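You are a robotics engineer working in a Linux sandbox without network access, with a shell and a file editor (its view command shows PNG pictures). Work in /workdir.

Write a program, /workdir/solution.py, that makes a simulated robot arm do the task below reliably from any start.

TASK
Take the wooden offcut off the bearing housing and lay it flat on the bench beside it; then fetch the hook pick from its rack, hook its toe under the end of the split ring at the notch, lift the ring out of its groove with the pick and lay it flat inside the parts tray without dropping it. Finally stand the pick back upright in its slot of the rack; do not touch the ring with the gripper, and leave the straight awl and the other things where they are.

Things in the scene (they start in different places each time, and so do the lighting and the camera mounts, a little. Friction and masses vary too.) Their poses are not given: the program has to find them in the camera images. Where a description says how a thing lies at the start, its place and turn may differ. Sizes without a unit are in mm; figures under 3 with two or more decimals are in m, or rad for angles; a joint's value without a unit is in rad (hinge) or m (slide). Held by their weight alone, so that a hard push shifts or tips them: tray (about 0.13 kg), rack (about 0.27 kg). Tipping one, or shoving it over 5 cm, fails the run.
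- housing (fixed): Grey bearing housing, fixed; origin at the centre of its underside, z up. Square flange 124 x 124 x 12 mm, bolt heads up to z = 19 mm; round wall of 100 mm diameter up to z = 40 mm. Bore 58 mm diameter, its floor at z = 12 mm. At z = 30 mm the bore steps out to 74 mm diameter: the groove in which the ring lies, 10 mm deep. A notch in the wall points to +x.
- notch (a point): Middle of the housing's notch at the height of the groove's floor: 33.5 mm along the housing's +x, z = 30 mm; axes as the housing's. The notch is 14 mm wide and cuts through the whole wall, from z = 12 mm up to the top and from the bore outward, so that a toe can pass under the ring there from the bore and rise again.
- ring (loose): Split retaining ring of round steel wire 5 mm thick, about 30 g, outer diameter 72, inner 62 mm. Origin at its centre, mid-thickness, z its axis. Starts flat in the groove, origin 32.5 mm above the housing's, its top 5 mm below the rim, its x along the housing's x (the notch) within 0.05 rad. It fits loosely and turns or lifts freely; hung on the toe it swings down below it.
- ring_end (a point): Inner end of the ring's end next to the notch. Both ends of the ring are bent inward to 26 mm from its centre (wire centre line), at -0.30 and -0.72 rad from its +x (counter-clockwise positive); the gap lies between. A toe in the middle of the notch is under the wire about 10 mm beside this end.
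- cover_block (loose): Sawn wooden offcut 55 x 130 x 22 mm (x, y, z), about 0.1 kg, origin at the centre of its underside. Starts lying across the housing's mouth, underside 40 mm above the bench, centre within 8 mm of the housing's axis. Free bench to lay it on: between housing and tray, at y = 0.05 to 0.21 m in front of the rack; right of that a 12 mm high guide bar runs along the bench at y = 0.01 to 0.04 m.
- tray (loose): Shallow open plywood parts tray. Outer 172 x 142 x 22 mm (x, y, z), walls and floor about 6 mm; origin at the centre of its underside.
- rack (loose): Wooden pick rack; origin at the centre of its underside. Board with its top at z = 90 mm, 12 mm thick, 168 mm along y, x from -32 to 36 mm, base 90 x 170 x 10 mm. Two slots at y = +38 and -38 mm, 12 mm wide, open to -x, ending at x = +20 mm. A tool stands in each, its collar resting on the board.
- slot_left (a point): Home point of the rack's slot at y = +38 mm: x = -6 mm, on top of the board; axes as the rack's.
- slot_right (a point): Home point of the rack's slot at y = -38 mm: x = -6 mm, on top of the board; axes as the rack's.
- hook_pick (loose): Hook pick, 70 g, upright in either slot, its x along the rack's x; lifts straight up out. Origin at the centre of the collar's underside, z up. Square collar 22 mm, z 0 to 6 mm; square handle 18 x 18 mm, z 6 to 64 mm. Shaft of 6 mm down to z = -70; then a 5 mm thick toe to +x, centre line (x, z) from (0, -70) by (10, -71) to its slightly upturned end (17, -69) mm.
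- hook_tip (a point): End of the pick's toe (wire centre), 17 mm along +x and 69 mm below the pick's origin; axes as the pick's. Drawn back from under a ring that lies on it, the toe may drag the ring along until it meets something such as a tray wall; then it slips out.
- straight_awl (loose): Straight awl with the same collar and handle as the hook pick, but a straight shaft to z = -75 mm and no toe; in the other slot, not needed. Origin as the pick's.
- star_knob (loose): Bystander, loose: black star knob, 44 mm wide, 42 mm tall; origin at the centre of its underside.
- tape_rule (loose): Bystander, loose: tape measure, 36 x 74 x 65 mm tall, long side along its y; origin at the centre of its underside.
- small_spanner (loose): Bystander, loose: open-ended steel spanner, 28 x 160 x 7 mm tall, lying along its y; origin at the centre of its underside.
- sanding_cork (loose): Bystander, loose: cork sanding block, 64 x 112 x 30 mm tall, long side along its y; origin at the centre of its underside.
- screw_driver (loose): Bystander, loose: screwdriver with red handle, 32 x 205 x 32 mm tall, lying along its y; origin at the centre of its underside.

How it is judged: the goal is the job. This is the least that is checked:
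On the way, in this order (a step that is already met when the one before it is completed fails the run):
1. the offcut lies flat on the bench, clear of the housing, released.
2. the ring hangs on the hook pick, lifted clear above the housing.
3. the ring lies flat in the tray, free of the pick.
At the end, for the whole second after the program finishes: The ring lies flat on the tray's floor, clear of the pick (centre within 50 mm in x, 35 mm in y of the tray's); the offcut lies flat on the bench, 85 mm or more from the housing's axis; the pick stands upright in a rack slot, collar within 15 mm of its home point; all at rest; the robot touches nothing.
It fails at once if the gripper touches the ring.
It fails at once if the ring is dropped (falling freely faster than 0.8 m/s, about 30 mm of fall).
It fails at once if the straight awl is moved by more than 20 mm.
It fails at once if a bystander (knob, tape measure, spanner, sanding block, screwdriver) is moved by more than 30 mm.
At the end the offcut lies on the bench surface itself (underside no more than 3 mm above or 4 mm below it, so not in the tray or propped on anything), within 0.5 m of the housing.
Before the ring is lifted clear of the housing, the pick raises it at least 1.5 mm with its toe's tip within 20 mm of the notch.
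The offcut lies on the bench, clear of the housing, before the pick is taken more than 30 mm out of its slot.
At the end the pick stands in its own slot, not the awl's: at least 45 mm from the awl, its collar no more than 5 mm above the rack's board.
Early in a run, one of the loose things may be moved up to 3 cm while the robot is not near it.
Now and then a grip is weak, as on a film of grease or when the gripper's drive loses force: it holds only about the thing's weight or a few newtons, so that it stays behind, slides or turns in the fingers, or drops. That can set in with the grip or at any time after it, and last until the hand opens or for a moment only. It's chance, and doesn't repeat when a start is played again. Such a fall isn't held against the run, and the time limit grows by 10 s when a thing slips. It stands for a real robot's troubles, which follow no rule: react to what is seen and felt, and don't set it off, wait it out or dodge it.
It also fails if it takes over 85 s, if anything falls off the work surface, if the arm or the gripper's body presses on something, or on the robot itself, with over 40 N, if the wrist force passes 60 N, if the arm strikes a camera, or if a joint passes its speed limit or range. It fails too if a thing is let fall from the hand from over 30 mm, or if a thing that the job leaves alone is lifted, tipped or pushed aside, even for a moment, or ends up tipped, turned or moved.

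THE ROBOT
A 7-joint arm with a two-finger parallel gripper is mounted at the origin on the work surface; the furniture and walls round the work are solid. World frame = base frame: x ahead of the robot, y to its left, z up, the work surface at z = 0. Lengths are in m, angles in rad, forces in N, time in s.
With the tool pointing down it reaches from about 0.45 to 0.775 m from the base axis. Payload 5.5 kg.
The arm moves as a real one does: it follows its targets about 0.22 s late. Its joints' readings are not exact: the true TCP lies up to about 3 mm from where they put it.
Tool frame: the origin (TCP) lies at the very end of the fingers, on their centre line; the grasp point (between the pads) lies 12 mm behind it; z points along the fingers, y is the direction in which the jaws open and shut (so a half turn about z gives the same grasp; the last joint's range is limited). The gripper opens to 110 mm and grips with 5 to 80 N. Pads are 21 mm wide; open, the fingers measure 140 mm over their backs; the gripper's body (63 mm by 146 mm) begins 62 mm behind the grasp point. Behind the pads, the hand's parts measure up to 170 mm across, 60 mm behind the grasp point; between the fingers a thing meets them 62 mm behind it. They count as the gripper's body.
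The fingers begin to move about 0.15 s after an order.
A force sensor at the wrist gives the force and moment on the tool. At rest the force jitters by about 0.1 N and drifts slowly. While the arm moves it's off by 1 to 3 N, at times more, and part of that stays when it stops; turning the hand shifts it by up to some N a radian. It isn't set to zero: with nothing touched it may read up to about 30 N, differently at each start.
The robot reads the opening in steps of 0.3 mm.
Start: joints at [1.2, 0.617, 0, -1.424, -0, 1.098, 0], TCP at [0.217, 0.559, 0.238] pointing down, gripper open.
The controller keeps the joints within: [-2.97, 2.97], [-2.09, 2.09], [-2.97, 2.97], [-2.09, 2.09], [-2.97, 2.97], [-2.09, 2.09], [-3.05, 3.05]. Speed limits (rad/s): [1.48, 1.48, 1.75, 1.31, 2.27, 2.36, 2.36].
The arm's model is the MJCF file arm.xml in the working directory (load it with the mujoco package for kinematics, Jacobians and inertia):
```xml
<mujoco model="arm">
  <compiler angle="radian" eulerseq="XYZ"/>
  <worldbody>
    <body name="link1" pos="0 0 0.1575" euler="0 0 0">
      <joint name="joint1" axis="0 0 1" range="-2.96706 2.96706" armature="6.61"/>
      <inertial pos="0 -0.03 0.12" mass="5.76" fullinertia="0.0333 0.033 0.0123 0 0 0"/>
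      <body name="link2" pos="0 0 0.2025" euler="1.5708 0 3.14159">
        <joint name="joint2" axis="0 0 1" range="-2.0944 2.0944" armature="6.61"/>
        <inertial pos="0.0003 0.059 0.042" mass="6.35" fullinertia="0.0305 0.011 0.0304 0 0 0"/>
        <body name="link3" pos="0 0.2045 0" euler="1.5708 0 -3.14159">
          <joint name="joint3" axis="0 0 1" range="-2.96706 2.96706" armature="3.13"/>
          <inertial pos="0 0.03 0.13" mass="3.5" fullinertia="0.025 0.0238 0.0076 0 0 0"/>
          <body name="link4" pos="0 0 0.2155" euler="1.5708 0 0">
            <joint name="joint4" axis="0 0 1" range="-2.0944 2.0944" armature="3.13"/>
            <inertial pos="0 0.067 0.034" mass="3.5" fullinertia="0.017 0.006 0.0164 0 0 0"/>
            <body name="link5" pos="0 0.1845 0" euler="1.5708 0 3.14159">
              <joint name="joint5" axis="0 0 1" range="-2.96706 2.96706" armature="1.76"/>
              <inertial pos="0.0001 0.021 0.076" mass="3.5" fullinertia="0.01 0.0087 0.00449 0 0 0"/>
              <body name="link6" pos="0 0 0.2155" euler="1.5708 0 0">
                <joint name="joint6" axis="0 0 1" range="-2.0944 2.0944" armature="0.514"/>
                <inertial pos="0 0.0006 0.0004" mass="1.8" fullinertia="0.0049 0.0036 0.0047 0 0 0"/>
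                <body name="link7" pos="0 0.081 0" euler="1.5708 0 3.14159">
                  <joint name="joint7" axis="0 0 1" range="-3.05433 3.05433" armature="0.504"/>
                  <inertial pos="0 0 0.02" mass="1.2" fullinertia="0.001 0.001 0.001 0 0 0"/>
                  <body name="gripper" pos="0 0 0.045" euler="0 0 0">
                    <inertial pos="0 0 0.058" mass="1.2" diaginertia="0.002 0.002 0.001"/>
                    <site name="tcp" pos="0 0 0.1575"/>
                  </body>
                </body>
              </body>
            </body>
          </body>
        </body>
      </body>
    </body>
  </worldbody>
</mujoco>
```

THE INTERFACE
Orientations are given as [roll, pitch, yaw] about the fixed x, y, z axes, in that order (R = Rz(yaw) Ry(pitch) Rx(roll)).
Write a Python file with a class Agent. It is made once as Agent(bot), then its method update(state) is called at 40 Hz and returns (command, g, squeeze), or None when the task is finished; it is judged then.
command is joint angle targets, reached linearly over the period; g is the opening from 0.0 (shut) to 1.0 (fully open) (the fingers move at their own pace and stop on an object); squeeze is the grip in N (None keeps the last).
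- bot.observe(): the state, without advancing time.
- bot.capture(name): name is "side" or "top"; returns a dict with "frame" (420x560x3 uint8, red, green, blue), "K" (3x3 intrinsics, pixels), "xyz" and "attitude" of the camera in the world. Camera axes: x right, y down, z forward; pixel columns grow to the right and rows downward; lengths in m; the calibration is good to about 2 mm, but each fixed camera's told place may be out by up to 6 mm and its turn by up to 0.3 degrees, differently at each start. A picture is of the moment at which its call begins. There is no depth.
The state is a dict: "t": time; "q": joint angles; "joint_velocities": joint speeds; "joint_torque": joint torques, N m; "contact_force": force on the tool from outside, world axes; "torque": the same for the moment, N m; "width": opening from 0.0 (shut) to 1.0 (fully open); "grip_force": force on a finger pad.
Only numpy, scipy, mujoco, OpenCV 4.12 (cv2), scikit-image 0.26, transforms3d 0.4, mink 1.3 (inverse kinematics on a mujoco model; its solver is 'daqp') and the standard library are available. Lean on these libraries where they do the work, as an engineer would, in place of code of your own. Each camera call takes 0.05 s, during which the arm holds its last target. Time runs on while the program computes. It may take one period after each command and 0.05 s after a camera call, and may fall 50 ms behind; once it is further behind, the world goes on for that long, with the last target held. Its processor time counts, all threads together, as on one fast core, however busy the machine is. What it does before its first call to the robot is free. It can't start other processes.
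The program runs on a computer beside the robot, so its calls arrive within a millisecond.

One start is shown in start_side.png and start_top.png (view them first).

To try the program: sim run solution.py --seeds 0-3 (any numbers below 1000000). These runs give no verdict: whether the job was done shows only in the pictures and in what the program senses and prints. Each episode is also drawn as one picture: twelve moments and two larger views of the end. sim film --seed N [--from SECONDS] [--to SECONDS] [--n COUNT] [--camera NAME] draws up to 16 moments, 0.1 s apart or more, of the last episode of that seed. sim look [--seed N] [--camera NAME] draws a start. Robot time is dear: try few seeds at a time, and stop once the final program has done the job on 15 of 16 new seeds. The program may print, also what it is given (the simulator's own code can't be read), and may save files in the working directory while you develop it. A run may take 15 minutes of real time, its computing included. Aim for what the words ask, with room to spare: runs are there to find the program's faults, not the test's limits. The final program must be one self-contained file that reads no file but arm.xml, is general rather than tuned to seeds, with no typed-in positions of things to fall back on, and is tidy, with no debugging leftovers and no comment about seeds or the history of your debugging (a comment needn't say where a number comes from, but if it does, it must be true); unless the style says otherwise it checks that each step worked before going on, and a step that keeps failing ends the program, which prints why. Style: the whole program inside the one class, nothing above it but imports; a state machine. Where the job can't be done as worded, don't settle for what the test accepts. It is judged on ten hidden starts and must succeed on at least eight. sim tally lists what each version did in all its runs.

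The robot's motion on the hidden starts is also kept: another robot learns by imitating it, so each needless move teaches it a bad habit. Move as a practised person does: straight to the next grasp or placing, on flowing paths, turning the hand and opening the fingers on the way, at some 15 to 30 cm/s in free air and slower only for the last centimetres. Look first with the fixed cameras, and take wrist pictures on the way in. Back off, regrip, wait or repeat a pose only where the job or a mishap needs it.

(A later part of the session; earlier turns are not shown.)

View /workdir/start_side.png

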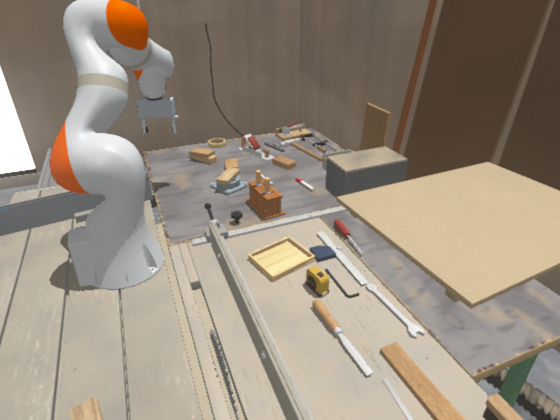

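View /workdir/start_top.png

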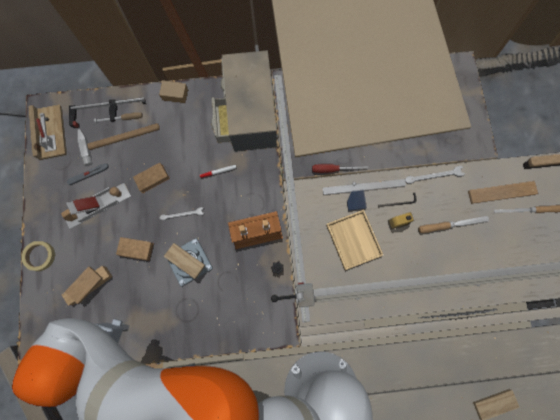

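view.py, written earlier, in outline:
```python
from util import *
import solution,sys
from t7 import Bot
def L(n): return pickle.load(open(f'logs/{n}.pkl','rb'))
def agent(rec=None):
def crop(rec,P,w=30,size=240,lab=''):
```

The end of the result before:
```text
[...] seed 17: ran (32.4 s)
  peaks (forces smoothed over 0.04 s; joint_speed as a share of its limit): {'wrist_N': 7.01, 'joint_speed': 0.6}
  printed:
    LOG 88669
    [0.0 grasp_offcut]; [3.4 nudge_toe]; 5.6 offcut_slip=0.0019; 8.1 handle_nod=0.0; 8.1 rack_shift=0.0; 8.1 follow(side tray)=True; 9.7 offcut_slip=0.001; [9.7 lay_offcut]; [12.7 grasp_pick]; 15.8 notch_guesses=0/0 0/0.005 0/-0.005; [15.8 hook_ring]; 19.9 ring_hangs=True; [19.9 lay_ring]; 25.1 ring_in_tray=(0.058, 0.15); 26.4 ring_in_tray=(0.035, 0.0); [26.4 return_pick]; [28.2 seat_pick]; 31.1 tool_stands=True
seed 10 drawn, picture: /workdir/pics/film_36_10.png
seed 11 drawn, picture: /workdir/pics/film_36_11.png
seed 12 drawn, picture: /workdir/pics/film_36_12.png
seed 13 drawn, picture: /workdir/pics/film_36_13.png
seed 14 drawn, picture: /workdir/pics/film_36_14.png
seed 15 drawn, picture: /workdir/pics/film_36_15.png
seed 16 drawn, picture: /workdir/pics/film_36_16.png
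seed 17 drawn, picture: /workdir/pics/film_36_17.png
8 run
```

```bash
cd /workdir; cat > sheet.py <<'E'
from view import *
def sheet(n,t0=0,t1=99,out='a.png',w=34):
    log,shots,x,slot=L(n);R=[]
    for rec in shots:
        if t0<=rec[2]['t']<=t1:
            a=agent(rec);P=a.kinematics(rec[2]['q'])[0][:3,3]-[0,0,.06]
            R.append(crop(rec,P,w if rec[0]=='side' else 60,320,rec[5]))
    save(out,grid(R,6))
if __name__=='__main__':
    n=sys.argv[1];t0,t1=map(float,sys.argv[2:4]);sheet(n,t0,t1);forces(n,t0=t0,t1=t1)
E
python sheet.py 55058 7 30
```

View /workdir/a.png

View /workdir/c.png

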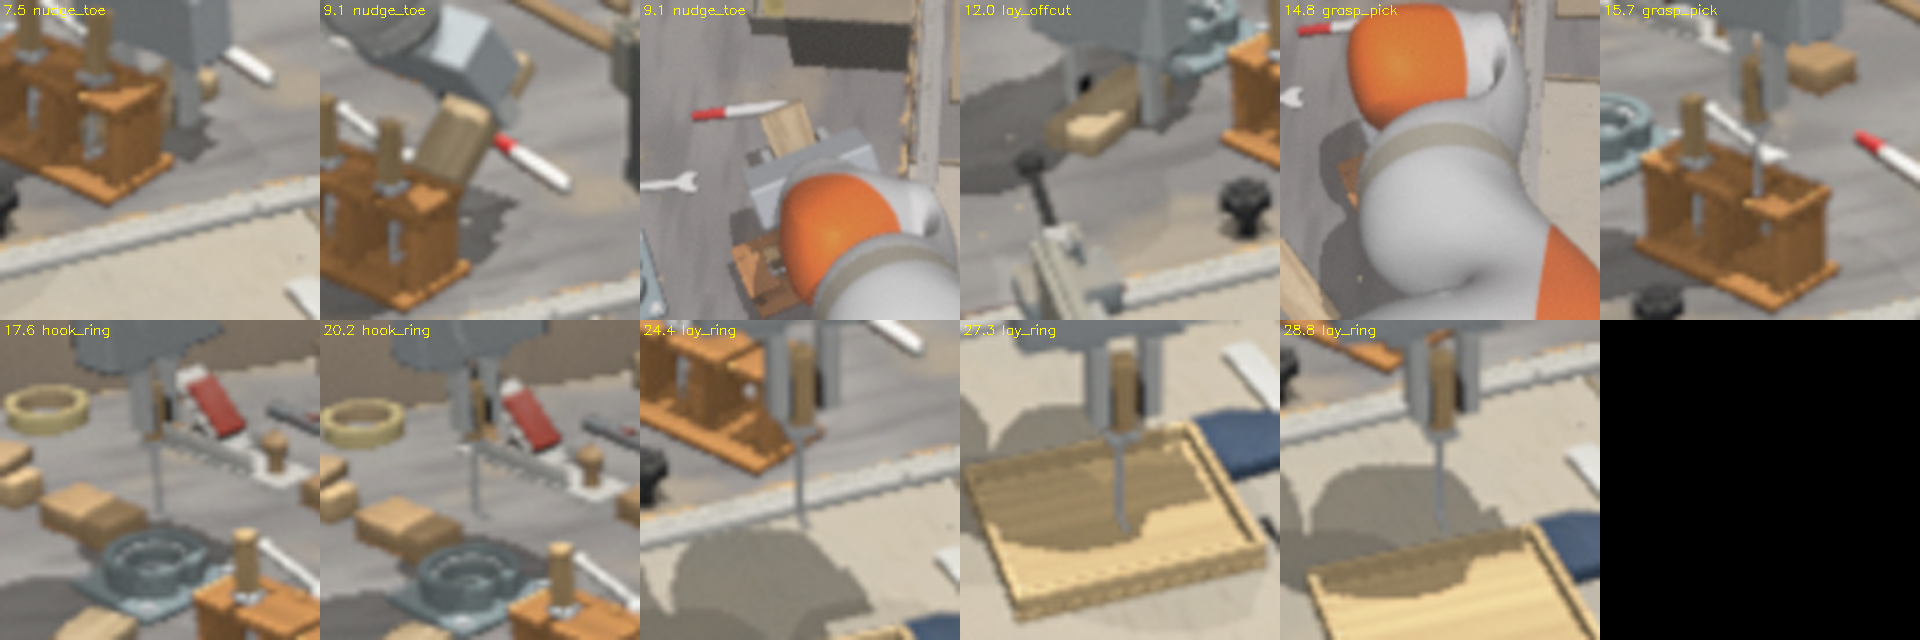

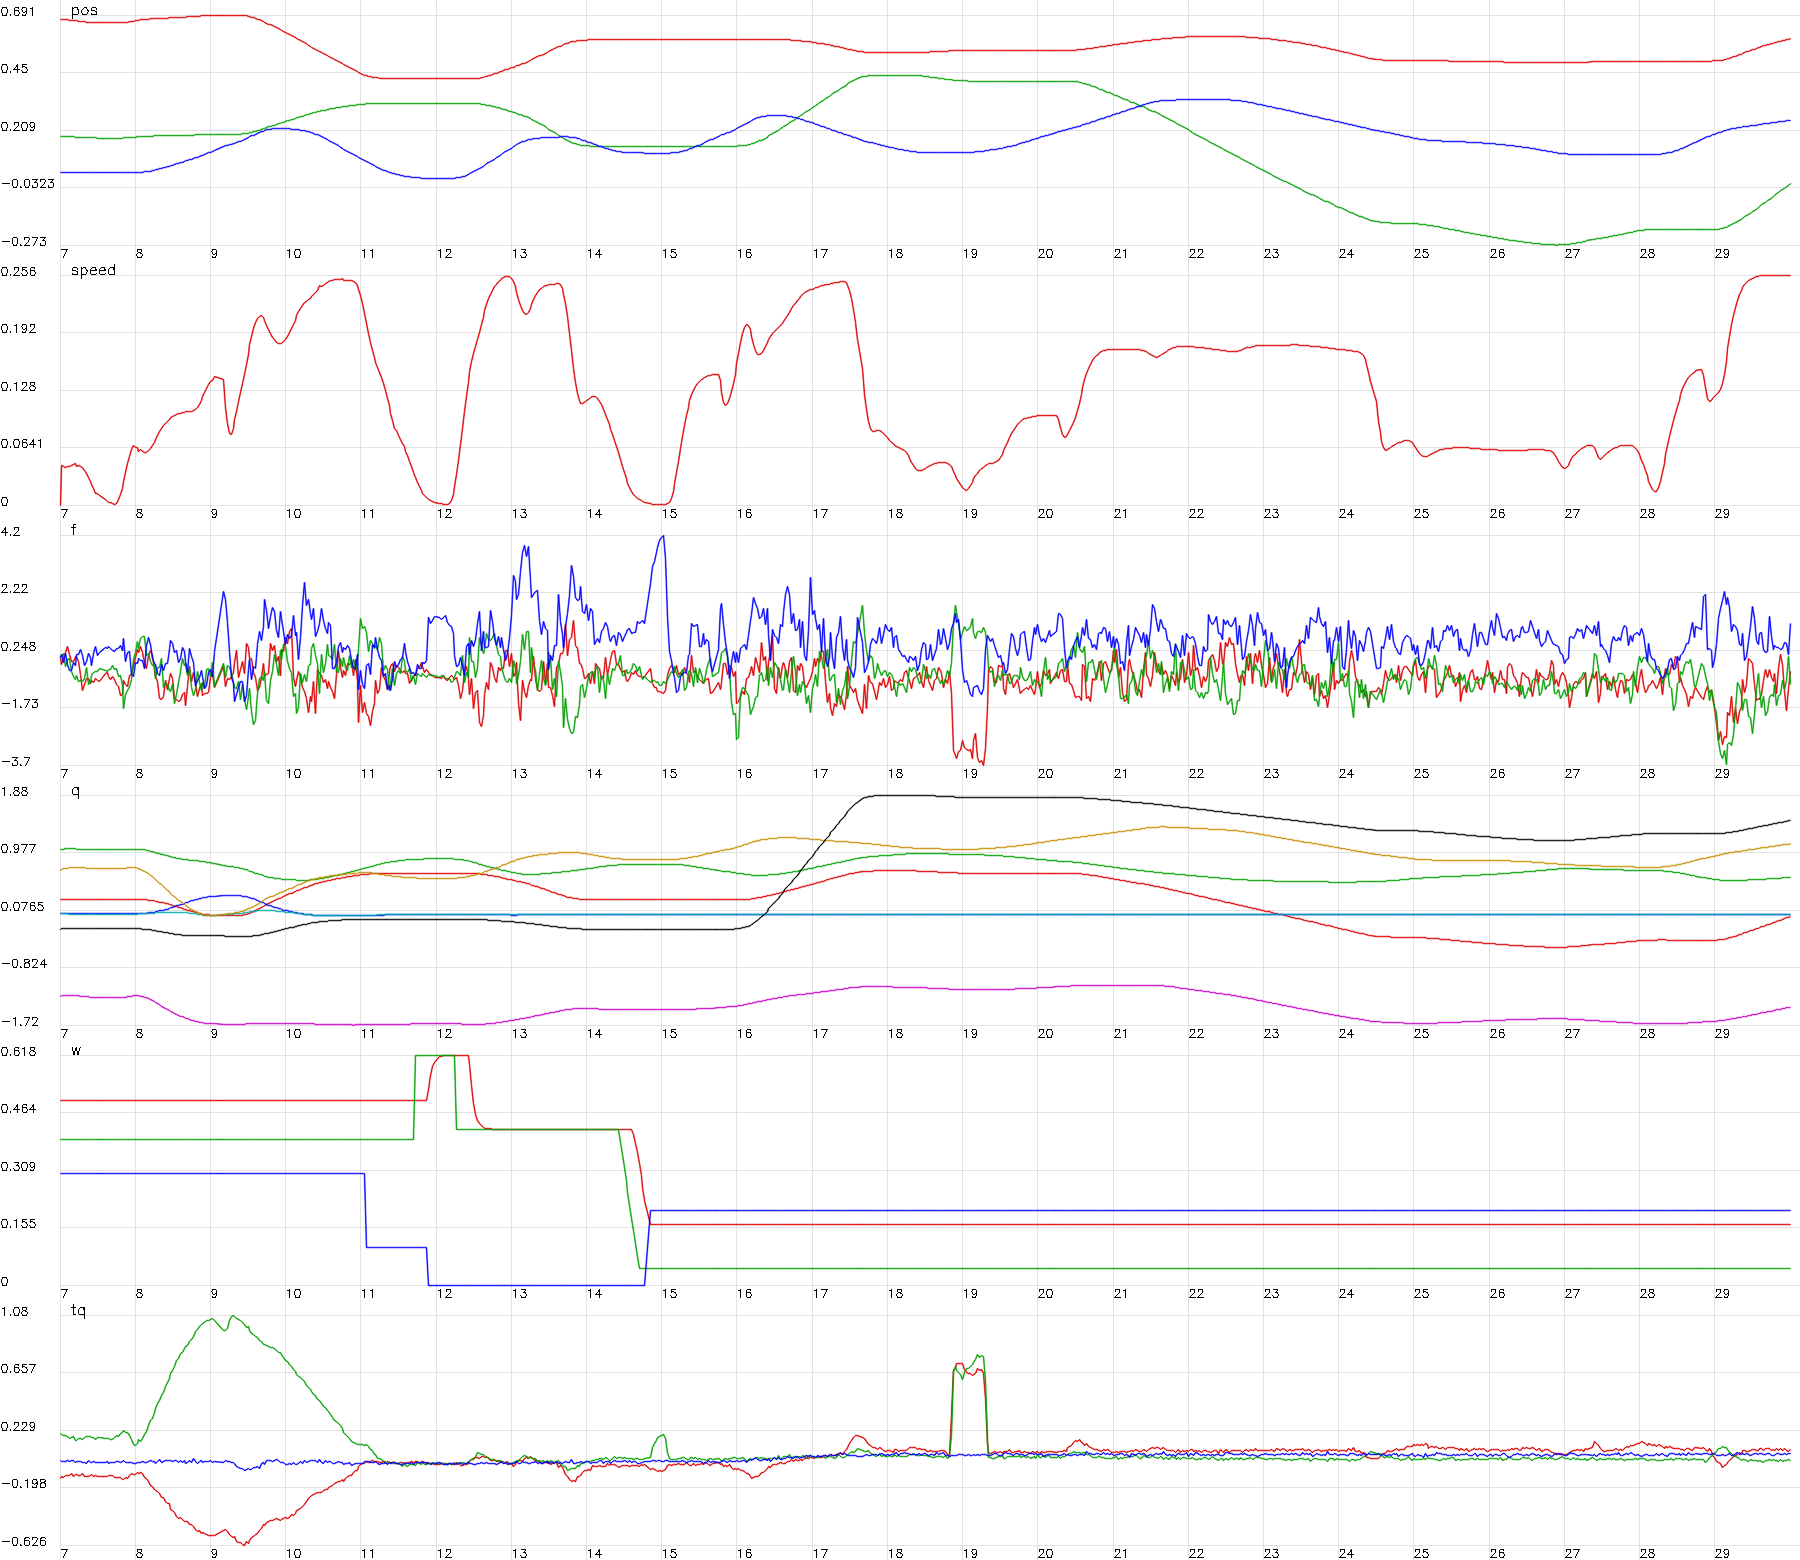

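```bash
cd /workdir; cat > t14.py <<'E'
from view import *
n=sys.argv[1];log,shots,x,slot=L(n)
np.set_printoptions(precision=1,suppress=True,linewidth=200)
for r in shots[:15]:
    a=agent(r);print('%.1f'%r[2]['t'],r[0],r[5],*[ (k,a.x[a.at[k]]*1e3) for k in('housing','held','top')],(a.kinematics(r[2]['q'])[1]@a.x[a.at['arm']])[:3]*1e3)
R=[]
def over(rec,xr,P,w,pts):
    a=agent(xr);v=a.make_view(*rec[:3]);c=a.project(v,P).astype(int);z=640//(2*w)
    im=cv2.resize(rec[1]['frame'][c[1]-w:c[1]+w,c[0]-w:c[0]+w],None,fx=z,fy=z,interpolation=cv2.INTER_CUBIC);im=np.clip(im*1.4,0,255).astype('u1')
    for p in a.project(v,pts(a,v)):cv2.circle(im,tuple(np.round((p-c+w+.5)*z-.5).astype(int)),2,(255,0,0),-1)
    return im
H=[r for r in shots if r[5]=='hook_ring'];a=agent(H[0]);P=a.place_of('housing')[:3,3]+[0,0,.03]
hp=lambda a,v:a.apply(a.place_of('housing'),np.vstack([a.circle(.05,.04,np.linspace(0,6.28,40)),a.lattice((-.062,.062),(-.062,.062),[.012]),a.lattice((-.007,.007),(-.05,-.043,-.037),[.04])]))
pk=lambda a,v:a.apply(a.place_of('held',kin=v['kin']),np.vstack([a.lattice([0],[0],np.linspace(-.07,.06,10)),[[.017,0,-.069]]]))
T=[r for r in shots if r[0]=='top']
R=[over(T[0],H[0],P,32,hp),over([r for r in T if r[5]=='grasp_pick'][0],H[0],P,32,hp),over(H[0],H[0],P+[0,0,.06],32,lambda a,v:np.vstack([hp(a,v),pk(a,v)]))]
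G=[r for r in shots if r[5]=='grasp_pick'][-1];N=[r for r in shots if r[5]=='lay_offcut'][0]
R+=[over(G,G,a.home(slot)[:3,3]+[0,0,.04],20,pk)]+[over(r,G,a.home(slot)[:3,3]+[0,0,.02],20,lambda a,v:a.handle(slot)) for r in(shots[1],N)]
save('a.png',grid(R,3))
for l in log:
    if 18.5<l[0]['t']<19.5 and l[2]=='hook_ring':
        h=np.linalg.inv(a.place_of('housing')@a.frame(turn=(0,0,3*np.pi/2)));print('%.2f'%l[0]['t'],a.apply(h@a.place_of('held',kin=a.kinematics(l[0]['q'])),a.HEEL)*1e3,h[:3,:3]@(l[0]['contact_force']-H[0][2]['contact_force']))
E
python t14.py 55058
```

View /workdir/a.png

```text
0.0 top survey ('housing', array([0., 0., 0.])) ('held', array([0., 0., 0., 0., 0., 0.])) ('top', array([0., 0., 0., 0., 0., 0.])) [0. 0. 0.]
0.1 side survey ('housing', array([0., 0., 0.])) ('held', array([0., 0., 0., 0., 0., 0.])) ('top', array([0., 0., 0., 0., 0., 0.])) [0. 0. 0.]
1.5 side grasp_offcut ('housing', array([529.6, 439. , 384. ])) ('held', array([0., 0., 0., 0., 0., 0.])) ('top', array([-0.2,  1. ,  3.1,  0.5, -0.2, -1.3])) [0. 0. 0.]
2.8 top grasp_offcut ('housing', array([529.6, 439. , 384. ])) ('held', array([0., 0., 0., 0., 0., 0.])) ('top', array([-0.2,  1. ,  3.1,  0.5, -0.2, -1.3])) [0. 0. 0.]
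3.4 side grasp_offcut ('housing', array([529.6, 439. , 384. ])) ('held', array([-0. , -0. , -0.1,  0. ,  0. ,  0. ])) ('top', array([-0.2,  1. ,  3.1,  0.5, -0.2, -1.3])) [-0. -0. -0.]
5.0 side nudge_toe ('housing', array([530. , 437. , 384.2])) ('held', array([-0. , -0.2, -0.2,  0.1, -0.1,  0. ])) ('top', array([ 0. ,  0.2,  2.6, -0.2, -0.4, -1.4])) [0.  0.2 0.1]
5.1 top nudge_toe ('housing', array([530. , 437. , 384.2])) ('held', array([-0. , -0.2, -0.2,  0.1, -0.1,  0. ])) ('top', array([ 0. ,  0.2,  2.6, -0.2, -0.4, -1.4])) [0.  0.2 0.1]
6.6 side nudge_toe ('housing', array([532.3, 435.9, 383.4])) ('held', array([-0. ,  2.2,  0. , -4. , -0. ,  0.1])) ('top', array([ 1. , -0.5,  2.6, -0.4, -1.1, -2.3])) [-0.3  0.6 -0.1]
7.5 side nudge_toe ('housing', array([532.3, 435.9, 383.4])) ('held', array([-0. ,  2.2,  0. , -4. , -0. ,  0.1])) ('top', array([ 1. , -0.5,  2.6, -0.4, -1.1, -2.3])) [-0.3  0.6 -0.1]
9.1 side nudge_toe ('housing', array([532.6, 436.2, 383.4])) ('held', array([-0. ,  2.5,  0. , -3.2, -0. ,  0.2])) ('top', array([ 1.1, -0.4,  2.9, -0.4, -1.2, -2.3])) [-0.3  0.7 -0. ]
9.1 top nudge_toe ('housing', array([532.6, 436.2, 383.4])) ('held', array([-0. ,  2.5,  0. , -3.2, -0. ,  0.2])) ('top', array([ 1.1, -0.4,  2.9, -0.4, -1.2, -2.3])) [-0.3  0.7 -0. ]
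12.0 side lay_offcut ('housing', array([532.7, 436.3, 383.4])) ('held', array([-0. ,  1.1,  0.2, 14. , -0. ,  0.1])) ('top', array([ 1.1, -0.3,  2.9, -0.3, -1.3, -2.3])) [-0.4  0.4 -0.1]
14.8 top grasp_pick ('housing', array([532.7, 436.3, 383.4])) ('held', array([-0. ,  1.1,  0.2, 14. , -0. ,  0.1])) ('top', array([ 1.1, -0.3,  2.9, -0.3, -1.3, -2.3])) [-0.2  0.5 -0.1]
15.7 side grasp_pick ('housing', array([532.6, 436.5, 384.3])) ('held', array([ 0.2, -0. , -0.1,  0. ,  0. ,  0. ])) ('top', array([ 1. , -0.6,  3.5, -0. , -1.4, -2.3])) [-0.2  0.6 -0.1]
17.6 side hook_ring ('housing', array([532.6, 436.5, 384.3])) ('held', array([ 0.2, -0. , -0.1,  0. ,  0. ,  0. ])) ('top', array([ 1. , -0.6,  3.5, -0. , -1.4, -2.3])) [-0.5  0.5 -0.1]
18.52 [ 3.8  1.  21.8] [ 1.9  0.5 -1.5]
18.55 [ 4.9  1.  21.7] [ 1.6  0.1 -1.4]
18.57 [ 6.   1.1 21.5] [ 1.6 -0.1 -0.9]
18.60 [ 7.1  1.1 21.4] [ 1.3 -0.1 -1.5]
18.62 [ 8.2  1.1 21.3] [ 1.4  0.2 -1.3]
18.65 [ 9.4  1.1 21.2] [ 1.6  0.2 -1.1]
18.68 [10.6  1.1 21.2] [ 1.9  0.5 -0.4]
18.70 [11.7  1.1 21.1] [ 2.   0.3 -0.9]
18.73 [12.9  1.1 21.1] [ 1.9  0.2 -0.9]
18.75 [14.1  1.1 21.1] [ 1.8 -0.3 -0.4]
18.77 [15.3  1.1 21. ] [ 1.7  0.1 -0.7]
18.80 [16.5  1.1 21. ] [ 1.4  0.1 -1.1]
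18.82 [17.6  1.1 21. ] [ 1.7  0.4 -0.9]
18.85 [18.7  1.1 21. ] [ 1.  -0.1 -0.4]
18.88 [19.6  1.1 21. ] [-1.  -1.4 -0.2]
18.90 [20.4  1.  21. ] [-1.6 -1.4  0.1]
18.93 [21.2  1.  21. ] [-1.4 -1.6 -0.2]
18.95 [21.8  0.9 21.1] [-1.  -1.5 -0.1]
18.98 [22.4  0.9 21.1] [-0.4 -1.7 -0.8]
19.00 [22.9  0.9 21.2] [-0.5 -1.3 -1.8]
19.02 [23.3  0.8 21.4] [-0.8 -1.4 -2.2]
19.05 [23.6  0.8 21.7] [-0.7 -1.5 -2.2]
19.07 [23.8  0.8 22.1] [-0.8 -1.5 -2.4]
19.10 [24.   0.7 22.6] [-0.8 -1.5 -2.6]
19.12 [24.2  0.7 23.2] [-1.2 -1.7 -2.7]
19.15 [24.3  0.7 23.9] [-0.5 -1.3 -2.4]
19.18 [24.4  0.7 24.7] [-0.3 -1.1 -2.4]
19.20 [24.5  0.7 25.6] [-0.8 -1.8 -2.3]
19.23 [24.5  0.7 26.5] [-0.8 -2.  -2.5]
19.25 [24.6  0.7 27.5] [-0.8 -1.9 -2.6]
19.27 [24.6  0.7 28.6] [-1.  -2.  -2.4]
19.30 [24.6  0.7 29.7] [-0.7 -1.5 -1.1]
19.32 [24.7  0.8 30.8] [ 0.5 -0.4 -0.6]
19.35 [24.8  0.9 32. ] [ 1.5  0.5 -0.7]
19.38 [24.9  0.9 33.1] [ 1.7  0.6 -0.8]
19.40 [24.9  1.  34.3] [ 1.6  0.5 -0.7]
19.43 [25.   1.  35.5] [ 1.9 -0.1 -1. ]
19.45 [25.   1.  36.7] [ 1.6  0.  -1.2]
19.48 [25.   1.  37.9] [ 1.8  0.6 -1.4]
```

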